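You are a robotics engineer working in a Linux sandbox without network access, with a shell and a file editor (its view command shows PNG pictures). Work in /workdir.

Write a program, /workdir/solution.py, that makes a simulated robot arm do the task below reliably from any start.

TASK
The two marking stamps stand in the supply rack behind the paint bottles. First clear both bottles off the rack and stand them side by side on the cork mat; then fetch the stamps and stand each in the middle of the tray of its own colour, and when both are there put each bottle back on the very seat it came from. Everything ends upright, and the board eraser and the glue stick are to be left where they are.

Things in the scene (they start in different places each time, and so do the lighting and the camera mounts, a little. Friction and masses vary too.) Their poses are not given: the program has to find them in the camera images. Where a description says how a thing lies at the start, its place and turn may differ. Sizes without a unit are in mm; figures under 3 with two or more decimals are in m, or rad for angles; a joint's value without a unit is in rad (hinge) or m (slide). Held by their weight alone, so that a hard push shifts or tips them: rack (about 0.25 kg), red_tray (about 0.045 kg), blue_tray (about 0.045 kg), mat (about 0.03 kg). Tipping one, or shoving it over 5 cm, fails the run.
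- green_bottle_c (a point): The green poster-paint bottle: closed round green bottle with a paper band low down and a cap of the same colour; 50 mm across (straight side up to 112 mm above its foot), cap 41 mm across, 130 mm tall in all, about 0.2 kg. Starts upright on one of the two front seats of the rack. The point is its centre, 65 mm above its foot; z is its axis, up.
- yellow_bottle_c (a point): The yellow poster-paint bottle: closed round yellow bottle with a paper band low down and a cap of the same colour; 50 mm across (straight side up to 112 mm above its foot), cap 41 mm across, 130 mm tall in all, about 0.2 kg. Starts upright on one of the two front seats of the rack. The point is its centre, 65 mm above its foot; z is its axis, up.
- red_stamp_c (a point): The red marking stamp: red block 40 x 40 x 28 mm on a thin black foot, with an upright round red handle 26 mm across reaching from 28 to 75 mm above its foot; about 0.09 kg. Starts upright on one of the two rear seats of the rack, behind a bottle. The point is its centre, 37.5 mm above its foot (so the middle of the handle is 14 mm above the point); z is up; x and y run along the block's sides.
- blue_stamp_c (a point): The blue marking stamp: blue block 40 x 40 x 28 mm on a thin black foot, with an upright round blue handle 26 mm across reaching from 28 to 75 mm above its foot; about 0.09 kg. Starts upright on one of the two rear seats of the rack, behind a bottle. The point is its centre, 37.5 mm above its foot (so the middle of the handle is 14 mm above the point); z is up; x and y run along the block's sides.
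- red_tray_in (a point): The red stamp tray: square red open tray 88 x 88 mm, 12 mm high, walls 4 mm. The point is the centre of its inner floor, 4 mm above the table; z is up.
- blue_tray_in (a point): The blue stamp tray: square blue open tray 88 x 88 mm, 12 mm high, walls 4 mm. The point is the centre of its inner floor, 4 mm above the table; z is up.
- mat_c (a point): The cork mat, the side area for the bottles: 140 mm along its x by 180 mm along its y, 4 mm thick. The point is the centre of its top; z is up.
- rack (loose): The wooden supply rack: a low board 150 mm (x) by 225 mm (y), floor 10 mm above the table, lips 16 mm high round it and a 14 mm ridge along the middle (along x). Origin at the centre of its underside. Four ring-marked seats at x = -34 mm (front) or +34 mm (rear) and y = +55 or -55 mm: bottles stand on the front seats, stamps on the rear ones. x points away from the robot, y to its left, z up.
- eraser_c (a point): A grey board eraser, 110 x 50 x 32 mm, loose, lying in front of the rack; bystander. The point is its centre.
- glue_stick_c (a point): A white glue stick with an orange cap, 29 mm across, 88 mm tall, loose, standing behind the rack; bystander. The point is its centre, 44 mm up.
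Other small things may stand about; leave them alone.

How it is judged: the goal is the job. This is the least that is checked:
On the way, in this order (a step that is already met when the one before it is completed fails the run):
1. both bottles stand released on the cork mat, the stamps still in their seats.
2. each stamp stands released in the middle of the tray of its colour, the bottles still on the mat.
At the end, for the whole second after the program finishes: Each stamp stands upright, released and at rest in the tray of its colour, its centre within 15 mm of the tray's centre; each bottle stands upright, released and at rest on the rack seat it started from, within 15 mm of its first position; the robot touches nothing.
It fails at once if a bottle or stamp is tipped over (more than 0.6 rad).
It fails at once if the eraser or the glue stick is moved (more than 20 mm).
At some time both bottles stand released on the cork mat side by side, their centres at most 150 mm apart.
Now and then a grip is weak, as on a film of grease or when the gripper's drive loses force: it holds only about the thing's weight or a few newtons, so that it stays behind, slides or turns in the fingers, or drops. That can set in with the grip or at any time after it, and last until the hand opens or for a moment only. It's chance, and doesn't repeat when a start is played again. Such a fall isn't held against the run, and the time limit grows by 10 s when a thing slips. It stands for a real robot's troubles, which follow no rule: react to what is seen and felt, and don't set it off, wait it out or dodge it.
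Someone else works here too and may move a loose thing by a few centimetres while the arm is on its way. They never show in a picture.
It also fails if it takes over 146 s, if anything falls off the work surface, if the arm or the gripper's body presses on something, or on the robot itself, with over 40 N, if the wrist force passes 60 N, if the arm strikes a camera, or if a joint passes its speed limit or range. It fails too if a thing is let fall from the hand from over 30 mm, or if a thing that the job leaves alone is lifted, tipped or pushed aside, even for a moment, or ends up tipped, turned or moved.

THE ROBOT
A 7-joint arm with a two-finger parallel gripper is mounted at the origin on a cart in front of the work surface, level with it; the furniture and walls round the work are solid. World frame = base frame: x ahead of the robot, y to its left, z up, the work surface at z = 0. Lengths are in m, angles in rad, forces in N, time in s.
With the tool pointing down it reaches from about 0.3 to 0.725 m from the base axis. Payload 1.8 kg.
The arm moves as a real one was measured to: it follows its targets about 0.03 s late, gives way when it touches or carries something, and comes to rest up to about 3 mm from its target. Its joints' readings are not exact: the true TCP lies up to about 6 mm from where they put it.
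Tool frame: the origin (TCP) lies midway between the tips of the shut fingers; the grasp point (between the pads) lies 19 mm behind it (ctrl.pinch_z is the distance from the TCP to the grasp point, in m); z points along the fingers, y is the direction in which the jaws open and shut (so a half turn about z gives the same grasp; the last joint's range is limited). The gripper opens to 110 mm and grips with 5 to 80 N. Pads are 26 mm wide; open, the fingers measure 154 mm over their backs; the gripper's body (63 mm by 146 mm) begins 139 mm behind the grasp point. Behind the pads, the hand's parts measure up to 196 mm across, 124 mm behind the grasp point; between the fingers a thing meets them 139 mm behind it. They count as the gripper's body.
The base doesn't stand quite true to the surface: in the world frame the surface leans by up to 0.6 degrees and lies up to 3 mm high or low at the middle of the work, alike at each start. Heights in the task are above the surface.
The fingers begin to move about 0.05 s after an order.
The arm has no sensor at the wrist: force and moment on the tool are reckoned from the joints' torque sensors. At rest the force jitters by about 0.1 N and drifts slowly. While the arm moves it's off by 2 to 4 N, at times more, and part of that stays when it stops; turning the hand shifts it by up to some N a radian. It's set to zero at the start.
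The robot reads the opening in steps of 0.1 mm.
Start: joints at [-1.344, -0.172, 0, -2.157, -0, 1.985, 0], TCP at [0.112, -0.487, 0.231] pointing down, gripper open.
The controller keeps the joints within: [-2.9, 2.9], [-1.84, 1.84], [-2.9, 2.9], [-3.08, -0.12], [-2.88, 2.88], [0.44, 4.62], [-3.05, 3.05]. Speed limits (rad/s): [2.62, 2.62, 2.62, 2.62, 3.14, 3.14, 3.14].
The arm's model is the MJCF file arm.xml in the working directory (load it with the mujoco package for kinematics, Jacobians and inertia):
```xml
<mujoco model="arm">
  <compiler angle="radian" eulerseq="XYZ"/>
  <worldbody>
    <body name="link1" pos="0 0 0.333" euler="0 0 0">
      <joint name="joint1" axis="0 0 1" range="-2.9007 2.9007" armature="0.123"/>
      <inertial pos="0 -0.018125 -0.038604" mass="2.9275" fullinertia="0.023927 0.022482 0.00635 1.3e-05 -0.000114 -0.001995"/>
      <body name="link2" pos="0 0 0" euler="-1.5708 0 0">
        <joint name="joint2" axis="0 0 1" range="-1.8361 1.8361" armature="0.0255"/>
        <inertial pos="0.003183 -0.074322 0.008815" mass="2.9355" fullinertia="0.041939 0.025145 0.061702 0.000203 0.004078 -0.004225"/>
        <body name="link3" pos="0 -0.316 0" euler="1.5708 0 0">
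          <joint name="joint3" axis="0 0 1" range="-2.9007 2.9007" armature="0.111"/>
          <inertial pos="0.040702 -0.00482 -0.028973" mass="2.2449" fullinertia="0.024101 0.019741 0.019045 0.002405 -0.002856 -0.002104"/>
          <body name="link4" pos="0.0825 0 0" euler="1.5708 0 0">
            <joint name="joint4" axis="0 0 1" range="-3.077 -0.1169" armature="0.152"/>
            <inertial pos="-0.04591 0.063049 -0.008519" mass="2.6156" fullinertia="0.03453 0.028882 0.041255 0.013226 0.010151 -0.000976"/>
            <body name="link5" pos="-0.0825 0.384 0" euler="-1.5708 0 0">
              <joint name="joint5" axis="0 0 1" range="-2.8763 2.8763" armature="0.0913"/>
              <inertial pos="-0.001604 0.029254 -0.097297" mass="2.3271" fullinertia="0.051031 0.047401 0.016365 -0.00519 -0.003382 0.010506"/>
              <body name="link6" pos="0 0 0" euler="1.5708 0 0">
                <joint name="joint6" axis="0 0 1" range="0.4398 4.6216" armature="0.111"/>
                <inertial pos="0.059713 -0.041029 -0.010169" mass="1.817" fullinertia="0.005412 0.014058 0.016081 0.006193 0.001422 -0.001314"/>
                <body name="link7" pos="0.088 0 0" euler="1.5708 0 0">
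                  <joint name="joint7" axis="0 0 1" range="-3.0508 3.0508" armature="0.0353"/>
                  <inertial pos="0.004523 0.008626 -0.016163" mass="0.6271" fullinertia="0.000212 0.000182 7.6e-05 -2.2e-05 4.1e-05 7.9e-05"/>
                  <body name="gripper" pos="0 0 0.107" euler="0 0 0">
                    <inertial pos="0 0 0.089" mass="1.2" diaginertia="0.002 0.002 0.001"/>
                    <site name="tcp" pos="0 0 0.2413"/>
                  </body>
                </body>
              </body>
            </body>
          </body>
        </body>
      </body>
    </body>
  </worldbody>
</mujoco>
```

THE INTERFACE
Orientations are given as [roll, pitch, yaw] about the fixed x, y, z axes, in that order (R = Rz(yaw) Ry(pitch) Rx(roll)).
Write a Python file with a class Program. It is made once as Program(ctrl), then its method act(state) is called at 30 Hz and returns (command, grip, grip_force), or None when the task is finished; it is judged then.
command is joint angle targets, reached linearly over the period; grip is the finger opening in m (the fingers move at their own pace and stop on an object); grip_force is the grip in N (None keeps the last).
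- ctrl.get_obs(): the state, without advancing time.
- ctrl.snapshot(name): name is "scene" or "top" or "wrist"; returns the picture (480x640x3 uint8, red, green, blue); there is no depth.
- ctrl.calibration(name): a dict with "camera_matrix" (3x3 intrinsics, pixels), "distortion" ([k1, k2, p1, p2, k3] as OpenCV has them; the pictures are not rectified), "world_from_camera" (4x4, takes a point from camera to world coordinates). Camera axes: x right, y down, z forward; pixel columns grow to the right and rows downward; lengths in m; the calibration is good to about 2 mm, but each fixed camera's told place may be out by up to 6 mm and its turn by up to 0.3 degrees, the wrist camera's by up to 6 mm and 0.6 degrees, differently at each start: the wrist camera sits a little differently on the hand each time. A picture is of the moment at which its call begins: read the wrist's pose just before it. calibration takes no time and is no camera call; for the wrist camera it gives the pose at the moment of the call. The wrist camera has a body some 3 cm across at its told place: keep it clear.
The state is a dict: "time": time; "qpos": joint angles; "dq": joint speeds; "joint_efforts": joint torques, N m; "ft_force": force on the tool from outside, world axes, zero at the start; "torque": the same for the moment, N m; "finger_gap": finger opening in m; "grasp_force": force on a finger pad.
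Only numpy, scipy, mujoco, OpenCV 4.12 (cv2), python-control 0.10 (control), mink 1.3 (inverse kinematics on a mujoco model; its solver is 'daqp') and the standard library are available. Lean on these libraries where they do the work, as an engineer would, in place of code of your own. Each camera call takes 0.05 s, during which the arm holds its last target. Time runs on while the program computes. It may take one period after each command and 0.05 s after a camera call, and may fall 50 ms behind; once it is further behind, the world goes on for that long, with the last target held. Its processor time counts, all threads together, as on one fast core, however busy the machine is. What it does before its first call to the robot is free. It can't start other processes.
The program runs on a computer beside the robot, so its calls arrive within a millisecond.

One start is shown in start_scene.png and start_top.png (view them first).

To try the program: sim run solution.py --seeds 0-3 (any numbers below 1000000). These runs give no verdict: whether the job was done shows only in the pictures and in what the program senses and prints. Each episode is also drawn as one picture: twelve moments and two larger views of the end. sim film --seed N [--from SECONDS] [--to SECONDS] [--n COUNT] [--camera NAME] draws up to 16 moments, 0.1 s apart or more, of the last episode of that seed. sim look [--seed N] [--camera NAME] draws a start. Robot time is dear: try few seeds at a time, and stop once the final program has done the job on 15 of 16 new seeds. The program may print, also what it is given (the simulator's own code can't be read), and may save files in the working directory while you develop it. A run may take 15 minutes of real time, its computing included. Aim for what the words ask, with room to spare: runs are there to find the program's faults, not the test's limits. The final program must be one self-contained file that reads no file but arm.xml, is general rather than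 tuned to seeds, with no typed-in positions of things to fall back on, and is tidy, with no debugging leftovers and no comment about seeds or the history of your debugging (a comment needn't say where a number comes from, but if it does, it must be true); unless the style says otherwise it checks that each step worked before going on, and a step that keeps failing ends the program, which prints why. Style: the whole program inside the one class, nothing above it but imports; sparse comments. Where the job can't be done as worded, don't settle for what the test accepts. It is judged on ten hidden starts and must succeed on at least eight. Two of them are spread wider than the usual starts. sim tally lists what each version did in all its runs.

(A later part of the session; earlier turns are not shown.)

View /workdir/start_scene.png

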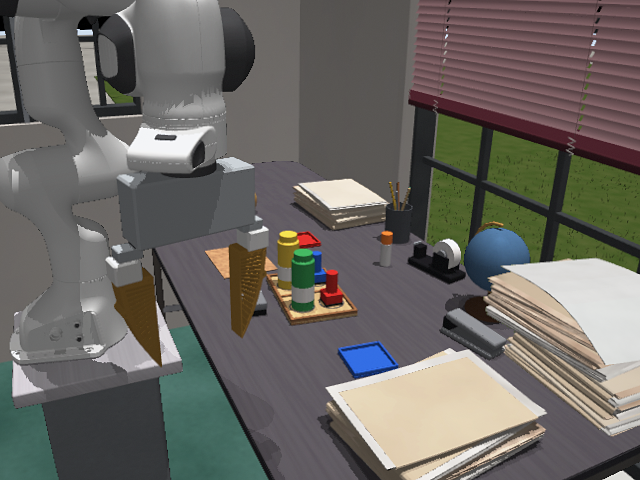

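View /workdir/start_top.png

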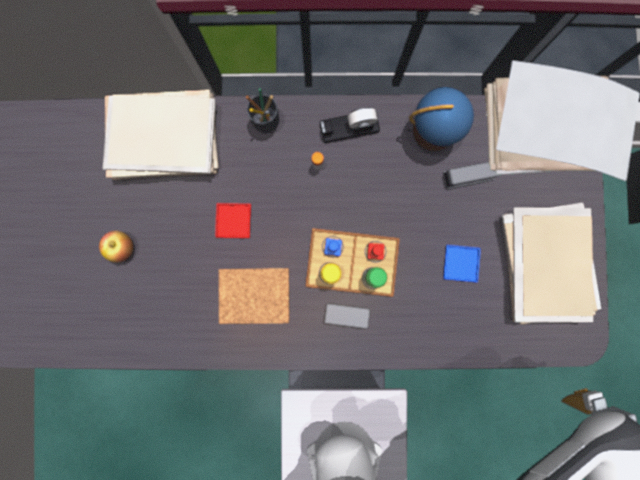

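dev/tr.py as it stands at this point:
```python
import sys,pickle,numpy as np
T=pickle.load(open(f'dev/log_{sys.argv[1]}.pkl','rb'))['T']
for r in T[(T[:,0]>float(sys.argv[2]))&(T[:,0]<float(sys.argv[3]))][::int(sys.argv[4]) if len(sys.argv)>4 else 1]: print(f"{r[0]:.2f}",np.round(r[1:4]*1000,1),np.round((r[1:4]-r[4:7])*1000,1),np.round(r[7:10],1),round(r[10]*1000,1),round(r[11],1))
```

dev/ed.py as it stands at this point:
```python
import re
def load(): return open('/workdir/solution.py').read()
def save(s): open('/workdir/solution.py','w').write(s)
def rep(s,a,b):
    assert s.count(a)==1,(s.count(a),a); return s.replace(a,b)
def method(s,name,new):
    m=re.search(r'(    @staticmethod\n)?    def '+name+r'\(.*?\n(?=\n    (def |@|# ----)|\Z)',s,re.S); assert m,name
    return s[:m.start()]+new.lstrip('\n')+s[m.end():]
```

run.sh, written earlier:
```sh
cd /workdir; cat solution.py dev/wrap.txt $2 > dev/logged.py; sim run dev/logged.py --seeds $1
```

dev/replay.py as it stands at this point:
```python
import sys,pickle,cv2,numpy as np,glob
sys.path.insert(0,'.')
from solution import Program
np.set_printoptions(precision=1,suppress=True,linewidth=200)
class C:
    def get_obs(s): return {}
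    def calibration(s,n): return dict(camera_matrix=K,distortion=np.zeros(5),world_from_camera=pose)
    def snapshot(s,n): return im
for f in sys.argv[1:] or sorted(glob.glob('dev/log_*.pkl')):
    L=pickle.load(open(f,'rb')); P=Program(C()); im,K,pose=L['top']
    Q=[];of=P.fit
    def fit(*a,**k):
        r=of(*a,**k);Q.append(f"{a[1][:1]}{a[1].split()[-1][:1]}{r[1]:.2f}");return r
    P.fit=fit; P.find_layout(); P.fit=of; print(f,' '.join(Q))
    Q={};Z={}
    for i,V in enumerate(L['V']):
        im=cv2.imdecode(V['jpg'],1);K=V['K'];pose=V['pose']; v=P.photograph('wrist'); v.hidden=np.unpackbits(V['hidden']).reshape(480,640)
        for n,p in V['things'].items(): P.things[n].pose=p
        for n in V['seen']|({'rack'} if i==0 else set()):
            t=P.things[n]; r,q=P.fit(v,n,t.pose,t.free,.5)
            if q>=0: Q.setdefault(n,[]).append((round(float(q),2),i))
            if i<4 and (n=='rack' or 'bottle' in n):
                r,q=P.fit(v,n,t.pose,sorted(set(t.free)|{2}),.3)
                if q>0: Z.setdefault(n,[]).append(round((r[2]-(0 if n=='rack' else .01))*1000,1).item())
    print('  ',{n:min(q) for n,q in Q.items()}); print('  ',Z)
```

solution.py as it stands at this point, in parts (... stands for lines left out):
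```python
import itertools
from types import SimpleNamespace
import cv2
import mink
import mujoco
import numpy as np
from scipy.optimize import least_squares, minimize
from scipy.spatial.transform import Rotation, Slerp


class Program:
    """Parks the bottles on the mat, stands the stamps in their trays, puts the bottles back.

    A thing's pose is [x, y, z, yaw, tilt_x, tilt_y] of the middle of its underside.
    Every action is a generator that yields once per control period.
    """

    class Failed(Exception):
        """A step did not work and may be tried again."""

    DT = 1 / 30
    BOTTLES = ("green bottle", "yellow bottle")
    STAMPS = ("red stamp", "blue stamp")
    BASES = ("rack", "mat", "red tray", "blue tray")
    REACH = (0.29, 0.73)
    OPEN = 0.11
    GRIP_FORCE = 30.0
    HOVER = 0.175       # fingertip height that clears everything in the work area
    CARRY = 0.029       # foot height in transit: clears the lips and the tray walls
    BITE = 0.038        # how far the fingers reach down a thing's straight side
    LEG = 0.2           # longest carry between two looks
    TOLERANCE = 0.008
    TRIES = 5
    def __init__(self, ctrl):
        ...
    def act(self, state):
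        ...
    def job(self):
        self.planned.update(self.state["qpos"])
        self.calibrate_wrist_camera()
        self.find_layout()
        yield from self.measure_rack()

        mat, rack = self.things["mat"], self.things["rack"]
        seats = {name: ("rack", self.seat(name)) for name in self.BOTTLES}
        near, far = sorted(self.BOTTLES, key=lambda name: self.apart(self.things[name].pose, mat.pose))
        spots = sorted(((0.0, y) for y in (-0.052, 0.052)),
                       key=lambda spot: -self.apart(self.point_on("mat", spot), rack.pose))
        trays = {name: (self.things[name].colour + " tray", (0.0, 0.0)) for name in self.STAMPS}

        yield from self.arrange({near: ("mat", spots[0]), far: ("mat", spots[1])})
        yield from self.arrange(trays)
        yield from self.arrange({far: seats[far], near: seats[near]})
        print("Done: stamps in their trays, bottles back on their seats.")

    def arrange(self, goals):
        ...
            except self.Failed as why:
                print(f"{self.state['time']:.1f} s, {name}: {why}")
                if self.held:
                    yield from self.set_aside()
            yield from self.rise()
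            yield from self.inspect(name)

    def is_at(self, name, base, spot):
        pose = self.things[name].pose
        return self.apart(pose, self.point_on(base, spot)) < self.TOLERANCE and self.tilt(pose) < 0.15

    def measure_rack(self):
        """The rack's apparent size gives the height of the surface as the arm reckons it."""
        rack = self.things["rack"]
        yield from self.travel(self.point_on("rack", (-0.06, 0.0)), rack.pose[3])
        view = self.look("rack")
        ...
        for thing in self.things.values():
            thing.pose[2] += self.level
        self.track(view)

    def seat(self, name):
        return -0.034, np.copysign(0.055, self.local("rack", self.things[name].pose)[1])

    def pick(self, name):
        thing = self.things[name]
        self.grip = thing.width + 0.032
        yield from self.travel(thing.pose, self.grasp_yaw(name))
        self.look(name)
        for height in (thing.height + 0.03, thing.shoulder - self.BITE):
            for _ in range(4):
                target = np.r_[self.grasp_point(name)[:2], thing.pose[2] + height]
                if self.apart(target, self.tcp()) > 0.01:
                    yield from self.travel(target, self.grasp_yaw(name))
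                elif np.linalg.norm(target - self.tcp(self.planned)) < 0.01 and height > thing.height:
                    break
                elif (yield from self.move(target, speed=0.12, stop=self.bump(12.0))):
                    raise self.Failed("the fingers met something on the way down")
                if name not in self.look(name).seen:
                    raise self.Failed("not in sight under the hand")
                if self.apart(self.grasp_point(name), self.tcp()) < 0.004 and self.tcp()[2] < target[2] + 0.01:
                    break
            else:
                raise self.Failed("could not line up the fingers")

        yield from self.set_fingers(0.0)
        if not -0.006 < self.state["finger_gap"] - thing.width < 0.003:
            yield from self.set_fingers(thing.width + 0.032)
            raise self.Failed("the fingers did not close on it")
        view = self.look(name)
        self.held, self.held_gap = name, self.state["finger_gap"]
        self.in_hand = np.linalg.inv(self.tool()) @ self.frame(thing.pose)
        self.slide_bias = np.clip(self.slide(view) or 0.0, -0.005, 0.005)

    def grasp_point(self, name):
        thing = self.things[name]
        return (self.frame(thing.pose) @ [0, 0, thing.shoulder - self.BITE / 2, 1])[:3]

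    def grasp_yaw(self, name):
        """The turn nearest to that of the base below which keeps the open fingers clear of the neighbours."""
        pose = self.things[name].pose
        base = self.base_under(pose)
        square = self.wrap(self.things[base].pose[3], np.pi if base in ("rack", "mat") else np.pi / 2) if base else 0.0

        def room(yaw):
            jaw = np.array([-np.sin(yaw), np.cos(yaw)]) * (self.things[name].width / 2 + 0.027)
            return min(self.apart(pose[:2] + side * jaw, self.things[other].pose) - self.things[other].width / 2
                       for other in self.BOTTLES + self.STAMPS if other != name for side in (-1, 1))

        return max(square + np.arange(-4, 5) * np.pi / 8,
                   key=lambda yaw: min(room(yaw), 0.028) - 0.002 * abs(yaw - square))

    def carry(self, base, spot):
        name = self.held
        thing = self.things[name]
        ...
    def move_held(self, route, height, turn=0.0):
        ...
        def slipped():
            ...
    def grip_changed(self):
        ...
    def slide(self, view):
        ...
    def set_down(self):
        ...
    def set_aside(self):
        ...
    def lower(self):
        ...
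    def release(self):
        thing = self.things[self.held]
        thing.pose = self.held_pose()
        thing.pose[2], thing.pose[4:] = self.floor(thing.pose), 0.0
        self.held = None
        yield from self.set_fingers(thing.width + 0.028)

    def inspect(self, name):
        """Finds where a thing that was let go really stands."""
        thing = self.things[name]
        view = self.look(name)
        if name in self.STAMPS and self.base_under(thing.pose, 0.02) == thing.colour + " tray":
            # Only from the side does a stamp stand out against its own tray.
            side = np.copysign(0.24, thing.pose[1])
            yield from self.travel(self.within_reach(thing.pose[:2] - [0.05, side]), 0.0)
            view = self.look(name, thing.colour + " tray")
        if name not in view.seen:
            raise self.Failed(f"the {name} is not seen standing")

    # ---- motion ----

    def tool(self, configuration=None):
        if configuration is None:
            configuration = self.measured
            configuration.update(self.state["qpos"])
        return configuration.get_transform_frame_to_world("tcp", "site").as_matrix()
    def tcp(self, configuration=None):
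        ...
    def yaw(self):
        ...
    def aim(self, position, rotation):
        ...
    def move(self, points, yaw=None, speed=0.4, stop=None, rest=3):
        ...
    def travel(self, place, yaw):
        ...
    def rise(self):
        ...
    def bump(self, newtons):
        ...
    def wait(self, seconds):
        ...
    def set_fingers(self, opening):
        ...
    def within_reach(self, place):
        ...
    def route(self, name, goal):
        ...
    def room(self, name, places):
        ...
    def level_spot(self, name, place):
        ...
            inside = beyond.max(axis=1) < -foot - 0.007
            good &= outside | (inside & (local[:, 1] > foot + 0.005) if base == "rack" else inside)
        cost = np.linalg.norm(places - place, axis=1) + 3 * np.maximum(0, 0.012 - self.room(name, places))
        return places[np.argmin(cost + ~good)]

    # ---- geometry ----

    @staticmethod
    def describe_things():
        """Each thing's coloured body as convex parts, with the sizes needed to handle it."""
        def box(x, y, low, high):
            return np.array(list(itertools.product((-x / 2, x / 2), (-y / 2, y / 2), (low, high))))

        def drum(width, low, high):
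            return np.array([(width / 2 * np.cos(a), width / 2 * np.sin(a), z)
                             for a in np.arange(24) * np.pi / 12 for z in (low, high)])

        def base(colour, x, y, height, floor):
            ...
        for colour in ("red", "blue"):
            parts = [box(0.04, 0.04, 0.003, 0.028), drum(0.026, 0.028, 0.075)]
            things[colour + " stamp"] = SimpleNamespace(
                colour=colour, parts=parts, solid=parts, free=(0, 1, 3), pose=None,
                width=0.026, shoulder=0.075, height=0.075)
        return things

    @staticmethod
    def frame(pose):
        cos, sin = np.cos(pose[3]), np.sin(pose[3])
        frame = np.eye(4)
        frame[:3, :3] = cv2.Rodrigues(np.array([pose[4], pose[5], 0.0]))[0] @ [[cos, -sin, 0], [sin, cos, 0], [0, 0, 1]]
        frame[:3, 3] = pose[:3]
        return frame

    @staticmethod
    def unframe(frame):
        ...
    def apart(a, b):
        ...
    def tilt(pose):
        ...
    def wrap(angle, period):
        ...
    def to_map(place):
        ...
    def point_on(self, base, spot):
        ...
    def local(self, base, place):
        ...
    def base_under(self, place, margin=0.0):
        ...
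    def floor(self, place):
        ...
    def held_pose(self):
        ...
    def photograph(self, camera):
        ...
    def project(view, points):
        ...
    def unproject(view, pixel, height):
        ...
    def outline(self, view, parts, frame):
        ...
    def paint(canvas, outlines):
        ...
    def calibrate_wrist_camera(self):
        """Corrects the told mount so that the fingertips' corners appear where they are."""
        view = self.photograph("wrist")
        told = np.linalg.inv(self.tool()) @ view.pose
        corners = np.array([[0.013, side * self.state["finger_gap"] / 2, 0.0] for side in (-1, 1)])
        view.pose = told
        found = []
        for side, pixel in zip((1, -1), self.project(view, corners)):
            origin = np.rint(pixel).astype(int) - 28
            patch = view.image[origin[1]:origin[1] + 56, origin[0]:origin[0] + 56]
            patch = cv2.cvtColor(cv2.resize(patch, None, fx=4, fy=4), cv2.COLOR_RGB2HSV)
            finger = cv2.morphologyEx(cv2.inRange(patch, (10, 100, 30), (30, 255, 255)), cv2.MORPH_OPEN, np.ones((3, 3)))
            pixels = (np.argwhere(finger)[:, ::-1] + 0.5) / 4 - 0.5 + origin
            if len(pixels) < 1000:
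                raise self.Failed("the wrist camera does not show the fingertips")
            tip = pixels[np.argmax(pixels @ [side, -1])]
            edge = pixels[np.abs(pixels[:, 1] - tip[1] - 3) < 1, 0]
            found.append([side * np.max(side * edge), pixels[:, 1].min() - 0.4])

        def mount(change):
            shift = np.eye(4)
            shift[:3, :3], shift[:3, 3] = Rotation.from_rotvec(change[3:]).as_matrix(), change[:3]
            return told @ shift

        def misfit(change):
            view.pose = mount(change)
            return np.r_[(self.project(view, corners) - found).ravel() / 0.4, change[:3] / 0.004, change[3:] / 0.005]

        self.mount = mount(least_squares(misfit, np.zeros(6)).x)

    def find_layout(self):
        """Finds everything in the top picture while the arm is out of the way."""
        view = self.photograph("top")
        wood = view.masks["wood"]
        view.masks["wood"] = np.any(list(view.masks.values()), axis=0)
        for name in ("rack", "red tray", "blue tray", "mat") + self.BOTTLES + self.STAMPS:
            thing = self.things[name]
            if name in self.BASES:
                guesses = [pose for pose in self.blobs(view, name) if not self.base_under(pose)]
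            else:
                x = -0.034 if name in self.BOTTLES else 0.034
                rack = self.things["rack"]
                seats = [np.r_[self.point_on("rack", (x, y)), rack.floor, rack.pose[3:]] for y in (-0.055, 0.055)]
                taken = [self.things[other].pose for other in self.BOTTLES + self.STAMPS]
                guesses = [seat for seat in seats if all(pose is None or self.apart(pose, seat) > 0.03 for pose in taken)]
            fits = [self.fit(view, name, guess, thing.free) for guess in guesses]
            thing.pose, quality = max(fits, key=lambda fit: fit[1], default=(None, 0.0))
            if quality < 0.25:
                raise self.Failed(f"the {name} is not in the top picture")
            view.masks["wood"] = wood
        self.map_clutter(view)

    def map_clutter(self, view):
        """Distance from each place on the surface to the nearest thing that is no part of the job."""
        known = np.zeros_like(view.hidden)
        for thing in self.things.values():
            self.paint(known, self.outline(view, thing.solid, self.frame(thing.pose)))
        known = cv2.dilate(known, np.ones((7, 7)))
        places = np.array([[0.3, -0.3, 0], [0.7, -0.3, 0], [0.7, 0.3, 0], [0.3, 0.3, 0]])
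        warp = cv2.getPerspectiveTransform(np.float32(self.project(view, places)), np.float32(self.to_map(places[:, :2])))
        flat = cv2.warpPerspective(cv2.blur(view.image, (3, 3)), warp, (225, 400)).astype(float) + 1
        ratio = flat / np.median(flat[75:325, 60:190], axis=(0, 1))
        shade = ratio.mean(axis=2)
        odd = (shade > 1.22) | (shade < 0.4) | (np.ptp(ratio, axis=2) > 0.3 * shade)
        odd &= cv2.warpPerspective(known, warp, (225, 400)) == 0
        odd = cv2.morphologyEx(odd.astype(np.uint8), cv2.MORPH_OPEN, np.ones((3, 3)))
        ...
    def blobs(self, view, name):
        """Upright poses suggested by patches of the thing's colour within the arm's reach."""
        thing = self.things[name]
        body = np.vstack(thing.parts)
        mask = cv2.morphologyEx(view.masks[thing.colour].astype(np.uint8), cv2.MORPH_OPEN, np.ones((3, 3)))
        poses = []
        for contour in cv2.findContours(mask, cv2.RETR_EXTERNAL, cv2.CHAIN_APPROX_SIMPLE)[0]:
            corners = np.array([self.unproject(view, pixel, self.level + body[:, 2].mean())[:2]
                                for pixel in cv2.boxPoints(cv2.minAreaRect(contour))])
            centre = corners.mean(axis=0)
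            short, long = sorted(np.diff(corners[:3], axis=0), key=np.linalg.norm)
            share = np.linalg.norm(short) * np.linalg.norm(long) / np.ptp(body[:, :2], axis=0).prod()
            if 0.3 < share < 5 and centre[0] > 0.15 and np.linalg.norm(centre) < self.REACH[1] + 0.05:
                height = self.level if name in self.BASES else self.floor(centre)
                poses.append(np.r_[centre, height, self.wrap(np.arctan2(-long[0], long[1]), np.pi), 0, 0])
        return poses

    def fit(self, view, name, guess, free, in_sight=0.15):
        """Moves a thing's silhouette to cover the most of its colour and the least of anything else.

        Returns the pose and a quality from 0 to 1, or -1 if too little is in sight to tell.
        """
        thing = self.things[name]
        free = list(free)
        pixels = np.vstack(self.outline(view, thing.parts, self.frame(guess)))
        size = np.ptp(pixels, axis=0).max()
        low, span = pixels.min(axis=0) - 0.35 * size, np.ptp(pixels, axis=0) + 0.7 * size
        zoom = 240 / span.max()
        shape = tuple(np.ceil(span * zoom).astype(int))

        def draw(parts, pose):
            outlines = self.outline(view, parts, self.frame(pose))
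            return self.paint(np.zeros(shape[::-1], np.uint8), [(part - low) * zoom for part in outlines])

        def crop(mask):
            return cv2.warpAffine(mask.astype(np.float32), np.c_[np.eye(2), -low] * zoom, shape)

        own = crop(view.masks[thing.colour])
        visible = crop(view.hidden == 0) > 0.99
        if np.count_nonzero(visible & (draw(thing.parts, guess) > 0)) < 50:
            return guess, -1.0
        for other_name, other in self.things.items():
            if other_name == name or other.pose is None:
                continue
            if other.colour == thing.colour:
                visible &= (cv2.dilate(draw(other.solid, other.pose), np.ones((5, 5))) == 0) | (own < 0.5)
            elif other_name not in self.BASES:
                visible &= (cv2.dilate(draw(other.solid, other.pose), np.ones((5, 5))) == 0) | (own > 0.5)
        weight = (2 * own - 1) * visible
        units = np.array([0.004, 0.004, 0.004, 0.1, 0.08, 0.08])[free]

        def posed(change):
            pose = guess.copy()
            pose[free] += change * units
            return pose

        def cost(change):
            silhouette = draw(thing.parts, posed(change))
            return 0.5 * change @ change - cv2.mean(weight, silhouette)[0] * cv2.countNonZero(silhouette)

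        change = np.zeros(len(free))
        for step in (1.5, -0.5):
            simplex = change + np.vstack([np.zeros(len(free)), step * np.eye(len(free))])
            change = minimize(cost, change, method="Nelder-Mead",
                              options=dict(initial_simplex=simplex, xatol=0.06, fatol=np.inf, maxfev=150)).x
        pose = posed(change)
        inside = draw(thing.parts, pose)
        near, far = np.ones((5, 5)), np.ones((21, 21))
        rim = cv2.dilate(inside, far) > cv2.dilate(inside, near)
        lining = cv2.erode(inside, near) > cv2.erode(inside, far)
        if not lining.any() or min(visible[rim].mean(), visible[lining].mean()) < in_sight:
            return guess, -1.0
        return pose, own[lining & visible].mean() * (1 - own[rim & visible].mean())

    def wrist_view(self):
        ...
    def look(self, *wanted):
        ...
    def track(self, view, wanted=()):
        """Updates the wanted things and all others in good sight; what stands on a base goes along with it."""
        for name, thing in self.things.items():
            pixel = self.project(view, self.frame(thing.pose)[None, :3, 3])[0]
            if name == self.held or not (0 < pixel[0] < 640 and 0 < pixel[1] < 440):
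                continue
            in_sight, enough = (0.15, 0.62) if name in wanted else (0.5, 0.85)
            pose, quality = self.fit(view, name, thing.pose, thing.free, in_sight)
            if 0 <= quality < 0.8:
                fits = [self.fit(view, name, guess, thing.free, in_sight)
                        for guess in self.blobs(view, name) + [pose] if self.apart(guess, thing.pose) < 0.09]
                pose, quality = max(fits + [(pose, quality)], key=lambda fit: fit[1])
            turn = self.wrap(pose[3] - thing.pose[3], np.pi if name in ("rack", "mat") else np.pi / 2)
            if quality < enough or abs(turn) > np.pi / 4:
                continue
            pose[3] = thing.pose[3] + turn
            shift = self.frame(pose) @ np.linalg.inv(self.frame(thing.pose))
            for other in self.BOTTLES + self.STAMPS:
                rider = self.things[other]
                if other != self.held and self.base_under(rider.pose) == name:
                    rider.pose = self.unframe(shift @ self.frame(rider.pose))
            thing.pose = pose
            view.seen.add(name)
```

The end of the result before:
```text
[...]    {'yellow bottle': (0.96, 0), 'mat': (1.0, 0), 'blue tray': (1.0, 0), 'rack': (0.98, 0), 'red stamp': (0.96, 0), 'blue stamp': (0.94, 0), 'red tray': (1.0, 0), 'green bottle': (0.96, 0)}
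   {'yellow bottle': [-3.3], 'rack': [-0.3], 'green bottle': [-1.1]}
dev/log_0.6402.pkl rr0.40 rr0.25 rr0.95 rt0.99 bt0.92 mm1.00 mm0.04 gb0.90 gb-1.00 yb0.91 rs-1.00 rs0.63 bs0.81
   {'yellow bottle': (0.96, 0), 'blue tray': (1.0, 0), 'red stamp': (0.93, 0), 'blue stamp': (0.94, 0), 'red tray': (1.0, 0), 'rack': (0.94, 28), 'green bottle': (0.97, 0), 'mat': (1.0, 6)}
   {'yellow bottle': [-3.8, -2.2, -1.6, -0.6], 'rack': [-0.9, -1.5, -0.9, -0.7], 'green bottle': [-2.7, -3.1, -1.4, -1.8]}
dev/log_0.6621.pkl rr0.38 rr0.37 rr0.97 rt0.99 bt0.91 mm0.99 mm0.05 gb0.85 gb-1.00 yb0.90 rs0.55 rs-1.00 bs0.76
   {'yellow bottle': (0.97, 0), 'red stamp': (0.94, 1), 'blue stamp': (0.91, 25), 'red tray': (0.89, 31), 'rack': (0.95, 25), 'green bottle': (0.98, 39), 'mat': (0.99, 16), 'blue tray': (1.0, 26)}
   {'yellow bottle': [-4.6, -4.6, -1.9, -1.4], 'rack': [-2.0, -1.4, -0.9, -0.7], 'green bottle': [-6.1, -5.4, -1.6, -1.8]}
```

```bash
cd /workdir; python - <<'E'
import pickle,numpy as np,glob
np.set_printoptions(precision=1,suppress=True,linewidth=200)
for f in sorted(glob.glob('dev/log_*.pkl')):
    L=pickle.load(open(f,'rb'));T=L['T']; print(f,L['mount'][:3,3]*1000)
    for i in np.where(np.diff(T[:,12])>0)[0]:
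        w=T[i-12:i+1]; print('  close',round(T[i,0],1),'z',round(w[0,3]*1000,1),'dFz',round(w[:,9].max()-w[0,9],1),'dFxy',round(np.abs(w[:,7:9]-w[0,7:9]).max(),1),'gap',round(T[i+3,10]*1000,1))
E
sed -i "s/    def pick(s,n):/    def calibrate_wrist_camera(s):\n        super().calibrate_wrist_camera(); t=np.linalg.inv(s.tool())@s.ctrl.calibration('wrist')['world_from_camera']; s.dm=np.round((s.mount-t)[:3,3]*1000,1)\n    def pick(s,n):/; s/print('log',tag,/print('log',tag,s.dm,/" dev/wrap.txt; bash dev/run.sh 3,6,7,8
```

```text
dev/log_0.5356.pkl [  79.7    8.2 -221.4]
  close 5.3 z 78.1 dFz 0.1 dFxy 1.9 gap 47.6
  close 18.0 z 78.1 dFz 2.9 dFxy 3.7 gap 47.6
  close 30.6 z 40.8 dFz 3.6 dFxy 2.2 gap 23.3
  close 43.9 z 40.8 dFz 3.9 dFxy 1.6 gap 23.3
  close 57.0 z 71.9 dFz 0.0 dFxy 0.8 gap 47.6
  close 70.2 z 71.7 dFz 0.5 dFxy 1.0 gap 47.6
dev/log_0.5732.pkl [  78.8    8.3 -218.7]
  close 5.4 z 80.4 dFz 0.2 dFxy 2.4 gap 47.6
  close 17.1 z 80.4 dFz 0.0 dFxy 0.5 gap 47.5
  close 29.8 z 43.1 dFz 0.0 dFxy 0.3 gap 23.3
  close 46.7 z 43.0 dFz 0.0 dFxy 0.3 gap 23.3
  close 60.9 z 74.2 dFz 0.4 dFxy 1.1 gap 47.6
  close 73.4 z 74.2 dFz 0.0 dFxy 0.4 gap 47.6
dev/log_0.5779.pkl [  78.2   13.3 -219.5]
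  close 5.4 z 81.1 dFz 0.5 dFxy 2.2 gap 47.6
  close 17.4 z 81.1 dFz 0.2 dFxy 2.1 gap 47.5
  close 31.2 z 43.8 dFz 2.0 dFxy 1.3 gap 23.3
  close 47.1 z 43.7 dFz 0.6 dFxy 1.1 gap 23.3
  close 64.1 z 74.9 dFz 0.3 dFxy 0.6 gap 47.6
  close 77.8 z 74.8 dFz 0.2 dFxy 0.7 gap 47.6
dev/log_0.5985.pkl [  75.9    9.4 -218.8]
dev/log_0.6402.pkl [  71.9    7.7 -222.6]
  close 5.4 z 79.3 dFz 0.1 dFxy 0.7 gap 47.6
  close 17.4 z 79.4 dFz 0.0 dFxy 0.9 gap 47.6
  close 29.9 z 42.0 dFz 3.8 dFxy 1.1 gap 24.6
  close 36.2 z 42.0 dFz 1.2 dFxy 0.6 gap 22.6
  close 48.8 z 42.0 dFz 0.5 dFxy 0.6 gap 22.5
  close 60.2 z 73.6 dFz 0.0 dFxy 2.1 gap 46.9
  close 72.4 z 73.5 dFz 0.0 dFxy 0.6 gap 46.9
dev/log_0.6621.pkl [  74.9    9.5 -224.3]
  close 5.1 z 78.2 dFz 0.1 dFxy 0.8 gap 47.6
  close 19.9 z 78.1 dFz 1.1 dFxy 2.1 gap 47.6
  close 35.6 z 40.8 dFz 4.4 dFxy 1.5 gap 23.3
  close 50.7 z 40.8 dFz 4.6 dFxy 1.3 gap 23.3
  close 65.1 z 72.4 dFz 0.3 dFxy 2.2 gap 46.9
  close 80.4 z 72.3 dFz 0.0 dFxy 1.2 gap 47.0
seed 3: ran (77.46 s, 0.23 s of it while the program computed)
  peaks (forces smoothed over 0.04 s; joint_speed as a share of its limit): {'wrist_N': 6.33, 'joint_speed': 0.37}; upsets: ['mat was moved 25 mm at 1.1 s']
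  printed:
       [2.4 look 0 jump mat 29]
    Done: stamps in their trays, bottles back on their seats.
    log 0.6016 [-0.  -0.4  2.3] level -0.0006 [('gb', 'rack', [-35.5, 56.7]), ('yb', 'rack', [-35.8, -53.8]), ('rs', 'red tray', [-0.1, 1.3]), ('bs', 'blue tray', [-1.9, -0.4])]
seed 6: ran (75.9 s, 0.08 s of it while the program computed)
  peaks (forces smoothed over 0.04 s; joint_speed as a share of its limit): {'wrist_N': 6.08, 'joint_speed': 0.42}
  printed:
    Done: stamps in their trays, bottles back on their seats.
    log 0.4989 [ 0.3 -2.1  5.6] level -0.0027 [('gb', 'rack', [-36.3, -53.8]), ('yb', 'rack', [-35.3, 55.5]), ('rs', 'red tray', [-1.6, -0.5]), ('bs', 'blue tray', [-0.1, -1.0])]
seed 7: ran (93.9 s, 0.12 s of it while the program computed)
  peaks (forces smoothed over 0.04 s; joint_speed as a share of its limit): {'wrist_N': 6.17, 'joint_speed': 0.53}
  printed:
    30.7 s, red stamp: it slipped
    51.1 s, blue stamp: it slipped
    Done: stamps in their trays, bottles back on their seats.
    log 0.4962 [0.5 0.7 2.5] level -0.0038 [('gb', 'rack', [-33.7, 56.3]), ('yb', 'rack', [-33.7, -54.6]), ('rs', 'red tray', [-0.6, 0.2]), ('bs', 'blue tray', [-1.0, -0.2])]
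seed 8: ran (81.28 s, 0.27 s of it while the program computed)
  peaks (forces smoothed over 0.04 s; joint_speed as a share of its limit): {'wrist_N': 5.54, 'joint_speed': 0.49}; upsets: ['mat was moved 16 mm at 7.4 s']
  printed:
       [8.8 look 5 jump mat 21]
    Done: stamps in their trays, bottles back on their seats.
    log 0.5882 [1.2 0.6 2. ] level -0.0006 [('gb', 'rack', [-34.5, -55.3]), ('yb', 'rack', [-34.8, 54.1]), ('rs', 'red tray', [0.0, 1.4]), ('bs', 'blue tray', [1.0, 1.3])]
seed 3 drawn, picture: /workdir/pics/film_12_3.png
seed 6 drawn, picture: /workdir/pics/film_12_6.png
seed 7 drawn, picture: /workdir/pics/film_12_7.png
seed 8 drawn, picture: /workdir/pics/film_12_8.png
4 run
```

```bash
cd /workdir; awk '($1>28.5 && $1<37)||($1>49.5&&$1<56)' dev/log_0.4962.txt | cut -c1-170;  python dev/tr.py 0.4962 30.3 31.0 2; python dev/tr.py 0.4962 50.7 51.3 2
```

```text
29.45 look 17 [ 0.5368 -0.0752  0.0425] rack 1.7 q0.97; *red stamp 0.3 q1.00; blue stamp 1.3 q1.00
29.77 look 18 [ 0.5369 -0.075   0.0425] rack 0.8 q0.97; *red stamp 1.3 q1.00; blue stamp 1.0 q1.00
29.77   held red stamp [0.  0.  0.1] 1.0
29.77 gap 0.023295999999999997 29.995837014680546 [ 0.0011 -0.0005  0.0363]
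29.95   held red stamp [0.  0.  0.1] 1.0
30.13   held red stamp [0.  0.  0.1] 1.0
30.32   held red stamp [0.  0.  0.1] 1.0
30.50   held red stamp [0.  0.  0.1] 1.0
30.92 look 19 [ 0.5365 -0.0749  0.06  ] rack 1.0 q0.98; blue stamp 0.1 q0.99
30.92   held red stamp [-0.5  0.1 -5.8] 1.0
33.37 look 20 [ 0.5365 -0.075   0.1709] rack 2.3 q0.98; *red stamp 2.1 q0.99; blue stamp 1.1 q0.98
33.37 INSPECT red stamp [ 0.5365 -0.076   0.0062  0.1236  0.      0.    ] rack [ 34.0634 -55.2435]
33.37 PICK red stamp [ 0.5365 -0.076   0.0062  0.1236  0.      0.    ] level -0.0037816142153864335
34.08 look 21 [ 0.5364 -0.0758  0.1708] rack 1.2 q0.98; *red stamp 1.3 q0.99; blue stamp 1.1 q0.98
35.30 look 22 [ 0.5357 -0.0756  0.1105] rack 0.9 q0.97; *red stamp 0.4 q1.00; blue stamp 0.8 q0.99
36.58 look 23 [ 0.5352 -0.0755  0.0425] rack 0.8 q0.97; *red stamp 0.4 q1.00; blue stamp 0.8 q1.00
36.90 look 24 [ 0.5352 -0.0755  0.0425] rack 0.2 q0.97; *red stamp 0.6 q1.00; blue stamp 0.7 q1.00
36.90   held red stamp [ 0.   0.  -0.7] 1.0
36.90 gap 0.022567999999999998 29.999190489994305 [ 0.0013 -0.0008  0.0363]
49.82 look 33 [0.5207 0.0339 0.0425] rack 0.1 q0.97; *blue stamp 0.8 q1.00
49.82   held blue stamp [ 0.   0.  -0.2] 1.0
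49.82 gap 0.022567999999999998 29.999633428648167 [ 0.0007 -0.0003  0.0363]
50.00   held blue stamp [0. 0. 0.] 1.0
50.18   held blue stamp [0. 0. 0.] 1.0
50.37   held blue stamp [0. 0. 0.] 1.0
50.55   held blue stamp [ 0.   0.  -0.5] 1.0
50.73   held blue stamp [0. 0. 0.] 1.0
50.88 look 34 [0.5204 0.0338 0.06  ] rack 0.5 q0.97
51.33 look 35 [0.5203 0.0338 0.06  ] rack 0.2 q0.97
51.33   held blue stamp [-0.8 -0.1 -8.6] 1.0
53.75 look 36 [0.5201 0.0338 0.171 ] rack 1.4 q0.98; mat 1.9 q1.00; red tray 0.0 q1.00; yellow bottle 0.4 q1.00; *blue stamp 2.1 q0.99
53.75 INSPECT blue stamp [0.5197 0.0325 0.0062 0.1808 0.     0.    ] rack [32.2779 54.7163]
53.75 PICK blue stamp [0.5197 0.0325 0.0062 0.1808 0.     0.    ] level -0.0037816142153864335
54.47 look 37 [0.5198 0.0331 0.1707] rack 0.7 q0.98; mat 0.1 q1.00; red tray 0.1 q1.00; yellow bottle 0.4 q1.00; *blue stamp 0.7 q0.98
55.68 look 38 [0.5188 0.033  0.1106] rack 0.4 q0.98; mat 2.6 q1.00; *blue stamp 0.5 q0.99
30.32 [537.  -75.   52.2] [-0.  -0.2 -5.6] [-3.   0.5 -2.2] 23.3 30.0
30.43 [536.9 -75.   57.4] [-0.  -0.1 -2.8] [-1.8  1.  -1.2] 23.3 30.0
30.50 [536.7 -75.   59. ] [-0.2  0.  -2.3] [-2.3  1.3 -0.9] 23.3 30.0
30.62 [536.6 -75.   60. ] [-0.3  0.  -1.5] [-2.3  1.4 -1.4] 23.9 9.9
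30.68 [536.5 -75.   60. ] [-0.3  0.  -1.5] [-2.4  1.5 -1.2] 24.4 6.3
30.75 [536.5 -75.   60. ] [-0.4  0.  -1.5] [-2.5  1.6 -1.5] 22.5 30.0
30.82 [536.5 -74.9  60. ] [-0.4  0.  -1.5] [-2.4  1.4 -1.6] 22.5 30.0
30.88 [536.5 -74.9  60. ] [-0.4  0.  -1.5] [-2.3  1.4 -1.8] 22.5 30.0
50.73 [520.4  33.8  60. ] [-0.3 -0.  -1.5] [-2.2  0.8 -1.3] 22.6 30.0
50.85 [520.3  33.8  60. ] [-0.4 -0.  -1.5] [-2.3  0.8 -1.4] 22.6 30.0
50.97 [520.3  33.8  60. ] [-0.2 -0.1 -1.5] [-2.2  0.9 -1.4] 22.6 30.0
51.03 [520.3  33.8  60. ] [ 0.  -0.1 -1.5] [-2.1  0.9 -1.3] 24.0 9.1
51.10 [520.3  33.8  60. ] [-0.  -0.1 -1.5] [-2.2  0.9 -1.2] 24.3 7.6
51.17 [520.3  33.8  60. ] [-0.1 -0.1 -1.5] [-2.4  0.8 -1.4] 22.5 30.0
51.23 [520.3  33.8  60. ] [-0.1 -0.1 -1.5] [-2.2  0.9 -1.2] 22.5 30.0
```

```bash
cd /workdir; python - <<'E'
import sys; sys.path.insert(0,'dev')
from ed import *
s=load()
s=rep(s,"[x, y, z, yaw, tilt_x, tilt_y] of","[x, y, z, yaw] of")
s=rep(s,'self.state["finger_gap"] / 2, 0.0] for side','self.state["finger_gap"] / 2, -0.003] for side')
s=rep(s,'''        spots = sorted(((0.0, y) for y in (-0.052, 0.052)),
                       key=lambda spot: -self.apart(self.point_on("mat", spot), rack.pose))
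''','''        inward = np.clip(np.linalg.norm(mat.pose[:2]) + 0.05 - self.REACH[1], 0.0, 0.028)
        spots = sorted(((-inward, y) for y in (-0.05, 0.05)),
                       key=lambda spot: -self.apart(self.point_on("mat", spot), rack.pose))
''')
s=method(s,'is_at','''
    def is_at(self, name, base, spot):
        return self.apart(self.things[name].pose, self.point_on(base, spot)) < self.TOLERANCE
''')
s=method(s,'pick','''
    def pick(self, name):
        thing = self.things[name]
        self.grip = thing.width + 0.032
        for _ in range(3):
            yield from self.travel(thing.pose, self.grasp_yaw(name))
            if (yield from self.descend_on(name)):
                break
        else:
            raise self.Failed("could not line up the fingers")

        yield from self.set_fingers(0.0)
        if not -0.006 < self.state["finger_gap"] - thing.width < 0.003:
            yield from self.set_fingers(thing.width + 0.032)
            raise self.Failed("the fingers did not close on it")
        view = self.look(name)
        self.held, self.held_gap = name, self.state["finger_gap"]
        self.in_hand = np.linalg.inv(self.tool()) @ self.frame(thing.pose)
        self.slide_bias = np.clip(self.slide(view) or 0.0, -0.005, 0.005)

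    def descend_on(self, name):
        """Brings the open fingers down round a thing in stages; False if it is found too far to one side."""
        thing = self.things[name]
        for _ in range(5):
            if not self.sighted(name):
                raise self.Failed("not in sight under the hand")
            miss, height = self.apart(thing.pose, self.tcp()), self.tcp()[2] - thing.pose[2]
            if miss > 0.01:
                return False
            if miss < 0.004 and height < thing.shoulder - self.BITE + 0.005:
                return True
            stage = thing.height + 0.03 if height > thing.height + 0.05 else thing.shoulder - self.BITE
            if (yield from self.move(thing.pose[:3] + [0, 0, stage], speed=0.12, stop=self.bump(12.0))):
                raise self.Failed("the fingers met something on the way down")
        return False

    def sighted(self, name):
        """Looks for a thing from above, where a stamp in its own tray can only be followed by the tray."""
        tray = self.own_tray_under(name)
        return (tray or name) in self.look(tray or name).seen

    def own_tray_under(self, name):
        thing = self.things[name]
        tray = thing.colour + " tray"
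        return tray if name in self.STAMPS and self.base_under(thing.pose) == tray else None
''')
s=rep(s,'''        view = self.look(name)
        self.held, self.held_gap''','''        view = self.look(self.own_tray_under(name) or name)
        self.held, self.held_gap''')
s=method(s,'grasp_point','').replace("\n\n\n    def","\n\n    def")
s=rep(s,"thing.pose[2], thing.pose[4:] = self.floor(thing.pose), 0.0","thing.pose[2] = self.floor(thing.pose)")
s=method(s,'inspect','''
    def inspect(self, name):
        """Finds where a thing really stands; only from the side does a stamp stand out against its own tray."""
        thing = self.things[name]
        tray = self.own_tray_under(name)
        if self.sighted(name) and not tray:
            return
        side = np.copysign(0.24 if tray else 0.1, thing.pose[1])
        for offset in ((0.05, side), (0.05, -side), (0.1, side / 2)):
            yield from self.travel(self.within_reach(thing.pose[:2] - offset), 0.0)
            if name in self.look(name, tray).seen:
                return
        raise self.Failed(f"the {name} is not seen standing; it may have fallen over")
''')
s=method(s,'frame','''
    @staticmethod
    def frame(pose):
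        x, y, z, yaw = pose
        cos, sin = np.cos(yaw), np.sin(yaw)
        return np.array([[cos, -sin, 0, x], [sin, cos, 0, y], [0, 0, 1, z], [0, 0, 0, 1]])
''')
s=method(s,'unframe','''
    @staticmethod
    def unframe(frame):
        return np.r_[frame[:3, 3], np.arctan2(frame[1, 0], frame[0, 0])]
''')
s=method(s,'tilt','').replace("\n\n\n    ","\n\n    ")
s=rep(s,"0.1, 0.08, 0.08])[free]","0.1])[free]")
s=rep(s,"np.pi), 0, 0])","np.pi)])")
s=rep(s,"mask = cv2.morphologyEx(view.masks[thing.colour].astype(np.uint8), cv2.MORPH_OPEN, np.ones((3, 3)))",
 "mask = np.uint8(view.masks[thing.colour] & (view.hidden == 0))\n        mask = cv2.morphologyEx(mask, cv2.MORPH_OPEN, np.ones((3, 3)))")
s=method(s,'find_layout','''
    def find_layout(self):
        """Finds everything in the top picture while the arm is out of the way."""
        view = self.photograph("top")
        rack = self.things["rack"]
        guesses = self.blobs(view, "rack")
        for green, yellow in itertools.product(*(self.blobs(view, name) for name in self.BOTTLES)):
            if 0.08 < self.apart(green, yellow) < 0.14:
                yaw = self.wrap(np.arctan2(green[0] - yellow[0], yellow[1] - green[1]), np.pi)
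                middle = (green + yellow)[:2] / 2 - self.FRONT_ROW * np.array([np.cos(yaw), np.sin(yaw)])
                guesses.append(np.r_[middle, 0.0, yaw])
        self.identify(view, "rack", guesses)
        rack.pose[3] = self.wrap(rack.pose[3], np.pi)

        for pair, row in ((self.BOTTLES, self.FRONT_ROW), (self.STAMPS, -self.FRONT_ROW)):
            seats = [np.r_[self.point_on("rack", (row, y)), rack.floor, rack.pose[3]] for y in (-self.SEAT, self.SEAT)]
            self.identify(view, pair[0], seats)
            self.identify(view, pair[1], [max(seats, key=lambda seat: self.apart(seat, self.things[pair[0]].pose))])

        view.hidden = cv2.dilate(self.paint(view.hidden, self.outline(view, rack.solid, self.frame(rack.pose))), None)
        for name in self.BASES[1:]:
            self.identify(view, name, self.blobs(view, name))
        self.map_clutter(view)

    def identify(self, view, name, guesses):
        thing = self.things[name]
        fits = [self.fit(view, name, guess, thing.free) for guess in guesses]
        thing.pose, quality = max(fits, key=lambda fit: fit[1], default=(None, 0.0))
        if quality < 0.25:
            raise self.Failed(f"the {name} is not in the top picture")
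''')
s=rep(s,"return -0.034, np.copysign(0.055,","return self.FRONT_ROW, np.copysign(self.SEAT,")
s=rep(s,"    REACH = (","    FRONT_ROW, SEAT = -0.034, 0.055\n    REACH = (")
s=rep(s,'''            pose, quality = self.fit(view, name, thing.pose, thing.free, in_sight)
''','''            free = (0, 1) if self.own_tray_under(name) else thing.free
            pose, quality = self.fit(view, name, thing.pose, free, in_sight)
''')
s=rep(s,"self.fit(view, name, guess, thing.free, in_sight)","self.fit(view, name, guess, free, in_sight)")
s=rep(s,'''            thing.pose = pose
            view.seen''','''            if name not in self.BASES:
                pose[2] = self.floor(pose)
            thing.pose = pose
            view.seen''')
save(s)
w=open('dev/wrap.txt').read()
w=w.replace("    def pick(s,n):","""    def route(s,n,g):
        r,h=super().route(n,g); m=s.room(n,r).min(); s.note('route',len(r),round(h,3),round(m,3))
        if h>.1 or m<.014: print(f"   [{s.state['time']:.1f} route {n} h {h:.3f} room {m*1000:.0f}]")
        return r,h
    def pick(s,n):""").replace("for n in a:\n","for n in filter(None,a):\n")
open('dev/wrap.txt','w').write(w)
r=open('dev/replay.py').read().replace("P.things[n].pose=p","P.things[n].pose=p[:4]").replace("    Q={};Z={}","    continue\n    Q={};Z={}")
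open('dev/layout.py','w').write(r)
E
sed -i 's/P.frame(p)/P.frame(p[:4])/' dev/show.py; python dev/layout.py
cat > dev/inject.txt <<'E'

Logged=Program
class Program(Logged):
    # own test: eases the fingers so the thing slides; 'silent' hides that from the finger sensors
    def __init__(s,c):
        super().__init__(c); s.rng=np.random.default_rng(); s.done=set(); s.inj=None; s.phase=0
    def arrange(s,g):
        s.phase+=1; s.goals=g; yield from super().arrange(g)
    def grip_changed(s):
        return False if s.inj and s.inj['silent'] else super().grip_changed()
    def act(s,st):
        r=super().act(st)
        if r is None: return r
        if not s.held: s.inj=None; s.at=None; return r
        key=(s.phase,s.held); p=s.held_pose(); d=s.apart(p,s.point_on(*s.goals[s.held]))
        if s.at is None: s.at=s.rng.choice([s.rng.uniform(.015,.07),d-s.rng.uniform(.02,.12)])
        if key not in s.done and d<s.at and len(s.done)<5:
            s.done.add(key); s.inj=dict(t=st['time']+s.rng.choice([.25,99]),silent=s.rng.random()<.6)
            print(f"   INJECT {st['time']:.1f} {key} d={d:.3f} over {s.base_under(p)} {s.inj}")
        if s.inj and st['time']<s.inj['t']: return r[0],s.things[s.held].width+.0003,5.0
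        return r
E
bash dev/run.sh 9-11 dev/inject.txt
```

```text
dev/log_0.4962.pkl rr0.94 rr0.34 rr0.94 gb-1.00 gb0.94 yb0.92 rs0.77 rs-1.00 bs0.89 mm1.00 rt0.99 bt0.88
dev/log_0.4989.pkl rr0.36 rr0.95 rr0.95 gb0.91 gb0.00 yb0.92 rs-1.00 rs0.69 bs0.70 mm0.99 rt0.99 bt0.92
dev/log_0.5356.pkl rr0.39 rr0.95 rr0.41 rr0.95 gb0.88 gb-1.00 yb0.92 rs0.81 rs-1.00 bs0.82 mm0.07 mm1.00 rt0.99 bt0.83
dev/log_0.5732.pkl rr0.51 rr0.52 rr0.38 rr0.90 rr0.90 gb0.91 gb-1.00 yb0.93 rs0.89 rs-1.00 bs0.88 mm0.40 mm0.40 mm0.99 rt0.98 bt0.94
dev/log_0.5779.pkl rr0.12 rr0.40 rr0.98 rr0.99 gb-1.00 gb0.83 yb0.94 rs0.76 rs-1.00 bs0.76 mm0.00 mm1.00 rt0.97 bt0.91
dev/log_0.5882.pkl rr0.41 rr0.27 rr0.93 rr0.93 gb0.92 gb-1.00 yb0.92 rs-1.00 rs0.73 bs0.80 mm1.00 mm0.08 rt0.98 bt0.90
dev/log_0.5985.pkl rr0.38 rr0.34 rr0.97 rr0.97 gb-1.00 gb0.86 yb0.83 rs0.70 rs0.00 bs0.79 mm0.99 mm0.20 rt0.99 bt0.91
dev/log_0.6016.pkl rr0.38 rr0.34 rr0.97 rr0.97 gb-1.00 gb0.86 yb0.83 rs0.70 rs0.00 bs0.79 mm0.99 mm0.20 rt0.99 bt0.91
dev/log_0.6402.pkl rr0.40 rr0.25 rr0.91 rr0.91 gb0.90 gb-1.00 yb0.91 rs-1.00 rs0.64 bs0.81 mm1.00 mm0.04 rt0.99 bt0.92
dev/log_0.6621.pkl rr0.38 rr0.37 rr0.95 rr0.95 gb0.85 gb-1.00 yb0.90 rs0.56 rs-1.00 bs0.76 mm0.99 mm0.05 rt0.99 bt0.91
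seed 9: ran (114.07 s, 0.22 s of it while the program computed)
  peaks (forces smoothed over 0.04 s; joint_speed as a share of its limit): {'wrist_N': 8.26, 'joint_speed': 0.62}; upsets: ['mat was moved 22 mm at 9.9 s']
  printed:
       [10.9 look 6 jump mat 22]
       INJECT 12.2 (1, 'green bottle') d=0.049 over mat {'t': np.float64(12.4167), 'silent': True}
    12.5 s, green bottle: it slipped
       [14.6 look 8 jump green bottle 13]
       [24.4 look 15 lowq yellow bottle 0.71]
       INJECT 33.4 (1, 'yellow bottle') d=0.029 over mat {'t': np.float64(33.6667), 'silent': True}
    33.9 s, yellow bottle: it slipped
       [36.1 look 22 lowq yellow bottle 0.73]
       [36.8 look 23 lowq yellow bottle 0.72]
       [43.6 look 28 lowq yellow bottle 0.73]
       INJECT 51.3 (2, 'red stamp') d=0.019 over red tray {'t': np.float64(150.3167), 'silent': True}
       INJECT 62.9 (2, 'blue stamp') d=0.099 over None {'t': np.float64(63.1333), 'silent': False}
    63.0 s, blue stamp: it slipped
       [77.7 look 52 lowq yellow bottle 0.71]
       [79.2 look 53 lowq yellow bottle 0.72]
       [79.5 look 54 lowq yellow bottle 0.68]
       INJECT 81.5 (3, 'yellow bottle') d=0.446 over None {'t': np.float64(81.8), 'silent': False}
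    81.7 s, yellow bottle: it slipped
       [84.5 look 57 jump yellow bottle 12]
       [97.2 look 65 lowq yellow bottle 0.71]
    Done: stamps in their trays, bottles back on their seats.
    log 0.6469 [-0.5 -2.9 -0. ] level 0.0013 [('gb', 'rack', [-34.9, 53.7]), ('yb', 'rack', [-34.5, -55.9]), ('rs', 'red tray', [0.0, -0.9]), ('bs', 'blue tray', [-1.4, -0.0])]
seed 10: ran (133.15 s, 0.12 s of it while the program computed)
  peaks (forces smoothed over 0.04 s; joint_speed as a share of its limit): {'wrist_N': 8.86, 'joint_speed': 0.52}
  printed:
       INJECT 6.9 (1, 'green bottle') d=0.263 over rack {'t': np.float64(105.8667), 'silent': True}
    7.2 s, green bottle: it slipped
       [26.2 route yellow bottle h 0.032 room 14]
       INJECT 29.5 (1, 'yellow bottle') d=0.068 over None {'t': np.float64(128.5333), 'silent': True}
    30.0 s, yellow bottle: it slipped
       [33.2 look 20 jump yellow bottle 24]
    45.1 s, red stamp: it slipped
       INJECT 53.6 (2, 'red stamp') d=0.178 over rack {'t': np.float64(53.9), 'silent': True}
    54.1 s, red stamp: it slipped
    73.5 s, blue stamp: it slipped
       INJECT 87.2 (2, 'blue stamp') d=0.041 over blue tray {'t': np.float64(87.4333), 'silent': True}
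    95.0 s, blue stamp: could not line it up over the blue tray
       [98.5 look 70 lowq blue stamp 0.78]
       INJECT 117.2 (3, 'yellow bottle') d=0.014 over rack {'t': np.float64(216.2167), 'silent': True}
    117.7 s, yellow bottle: it slipped
    Done: stamps in their trays, bottles back on their seats.
    log 0.6189 [ 2.9  3.3 -5.8] level 0.003 [('gb', 'rack', [-33.1, 52.9]), ('yb', 'rack', [-33.5, -54.7]), ('rs', 'red tray', [-0.6, 2.6]), ('bs', 'blue tray', [-0.7, -2.1])]
seed 11: ran (33.85 s, 0.13 s of it while the program computed)
  peaks (forces smoothed over 0.04 s; joint_speed as a share of its limit): {'wrist_N': 7.84, 'joint_speed': 0.51}
  printed:
       [2.4 look 0 jump red tray 14]
       [2.4 look 0 jump red stamp 12]
       INJECT 7.4 (1, 'yellow bottle') d=0.238 over None {'t': np.float64(7.6833), 'silent': True}
    8.0 s, yellow bottle: it slipped
       [23.9 route green bottle h 0.031 room 13]
       INJECT 24.8 (1, 'green bottle') d=0.266 over rack {'t': np.float64(123.75), 'silent': True}
    25.4 s, green bottle: it slipped
    Giving up: the green bottle is not seen standing; it may have fallen over
    log 0.5935 [ 4.3 -2.7 -4.4] level 0.0016 [('gb', None, None), ('yb', 'mat', [-0.9, 48.5]), ('rs', 'rack', [35.5, 55.2]), ('bs', 'rack', [32.4, -53.8])]
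seed 9 drawn, picture: /workdir/pics/film_15_9.png
seed 10 drawn, picture: /workdir/pics/film_15_10.png
seed 11 drawn, picture: /workdir/pics/film_15_11.png
3 run
```

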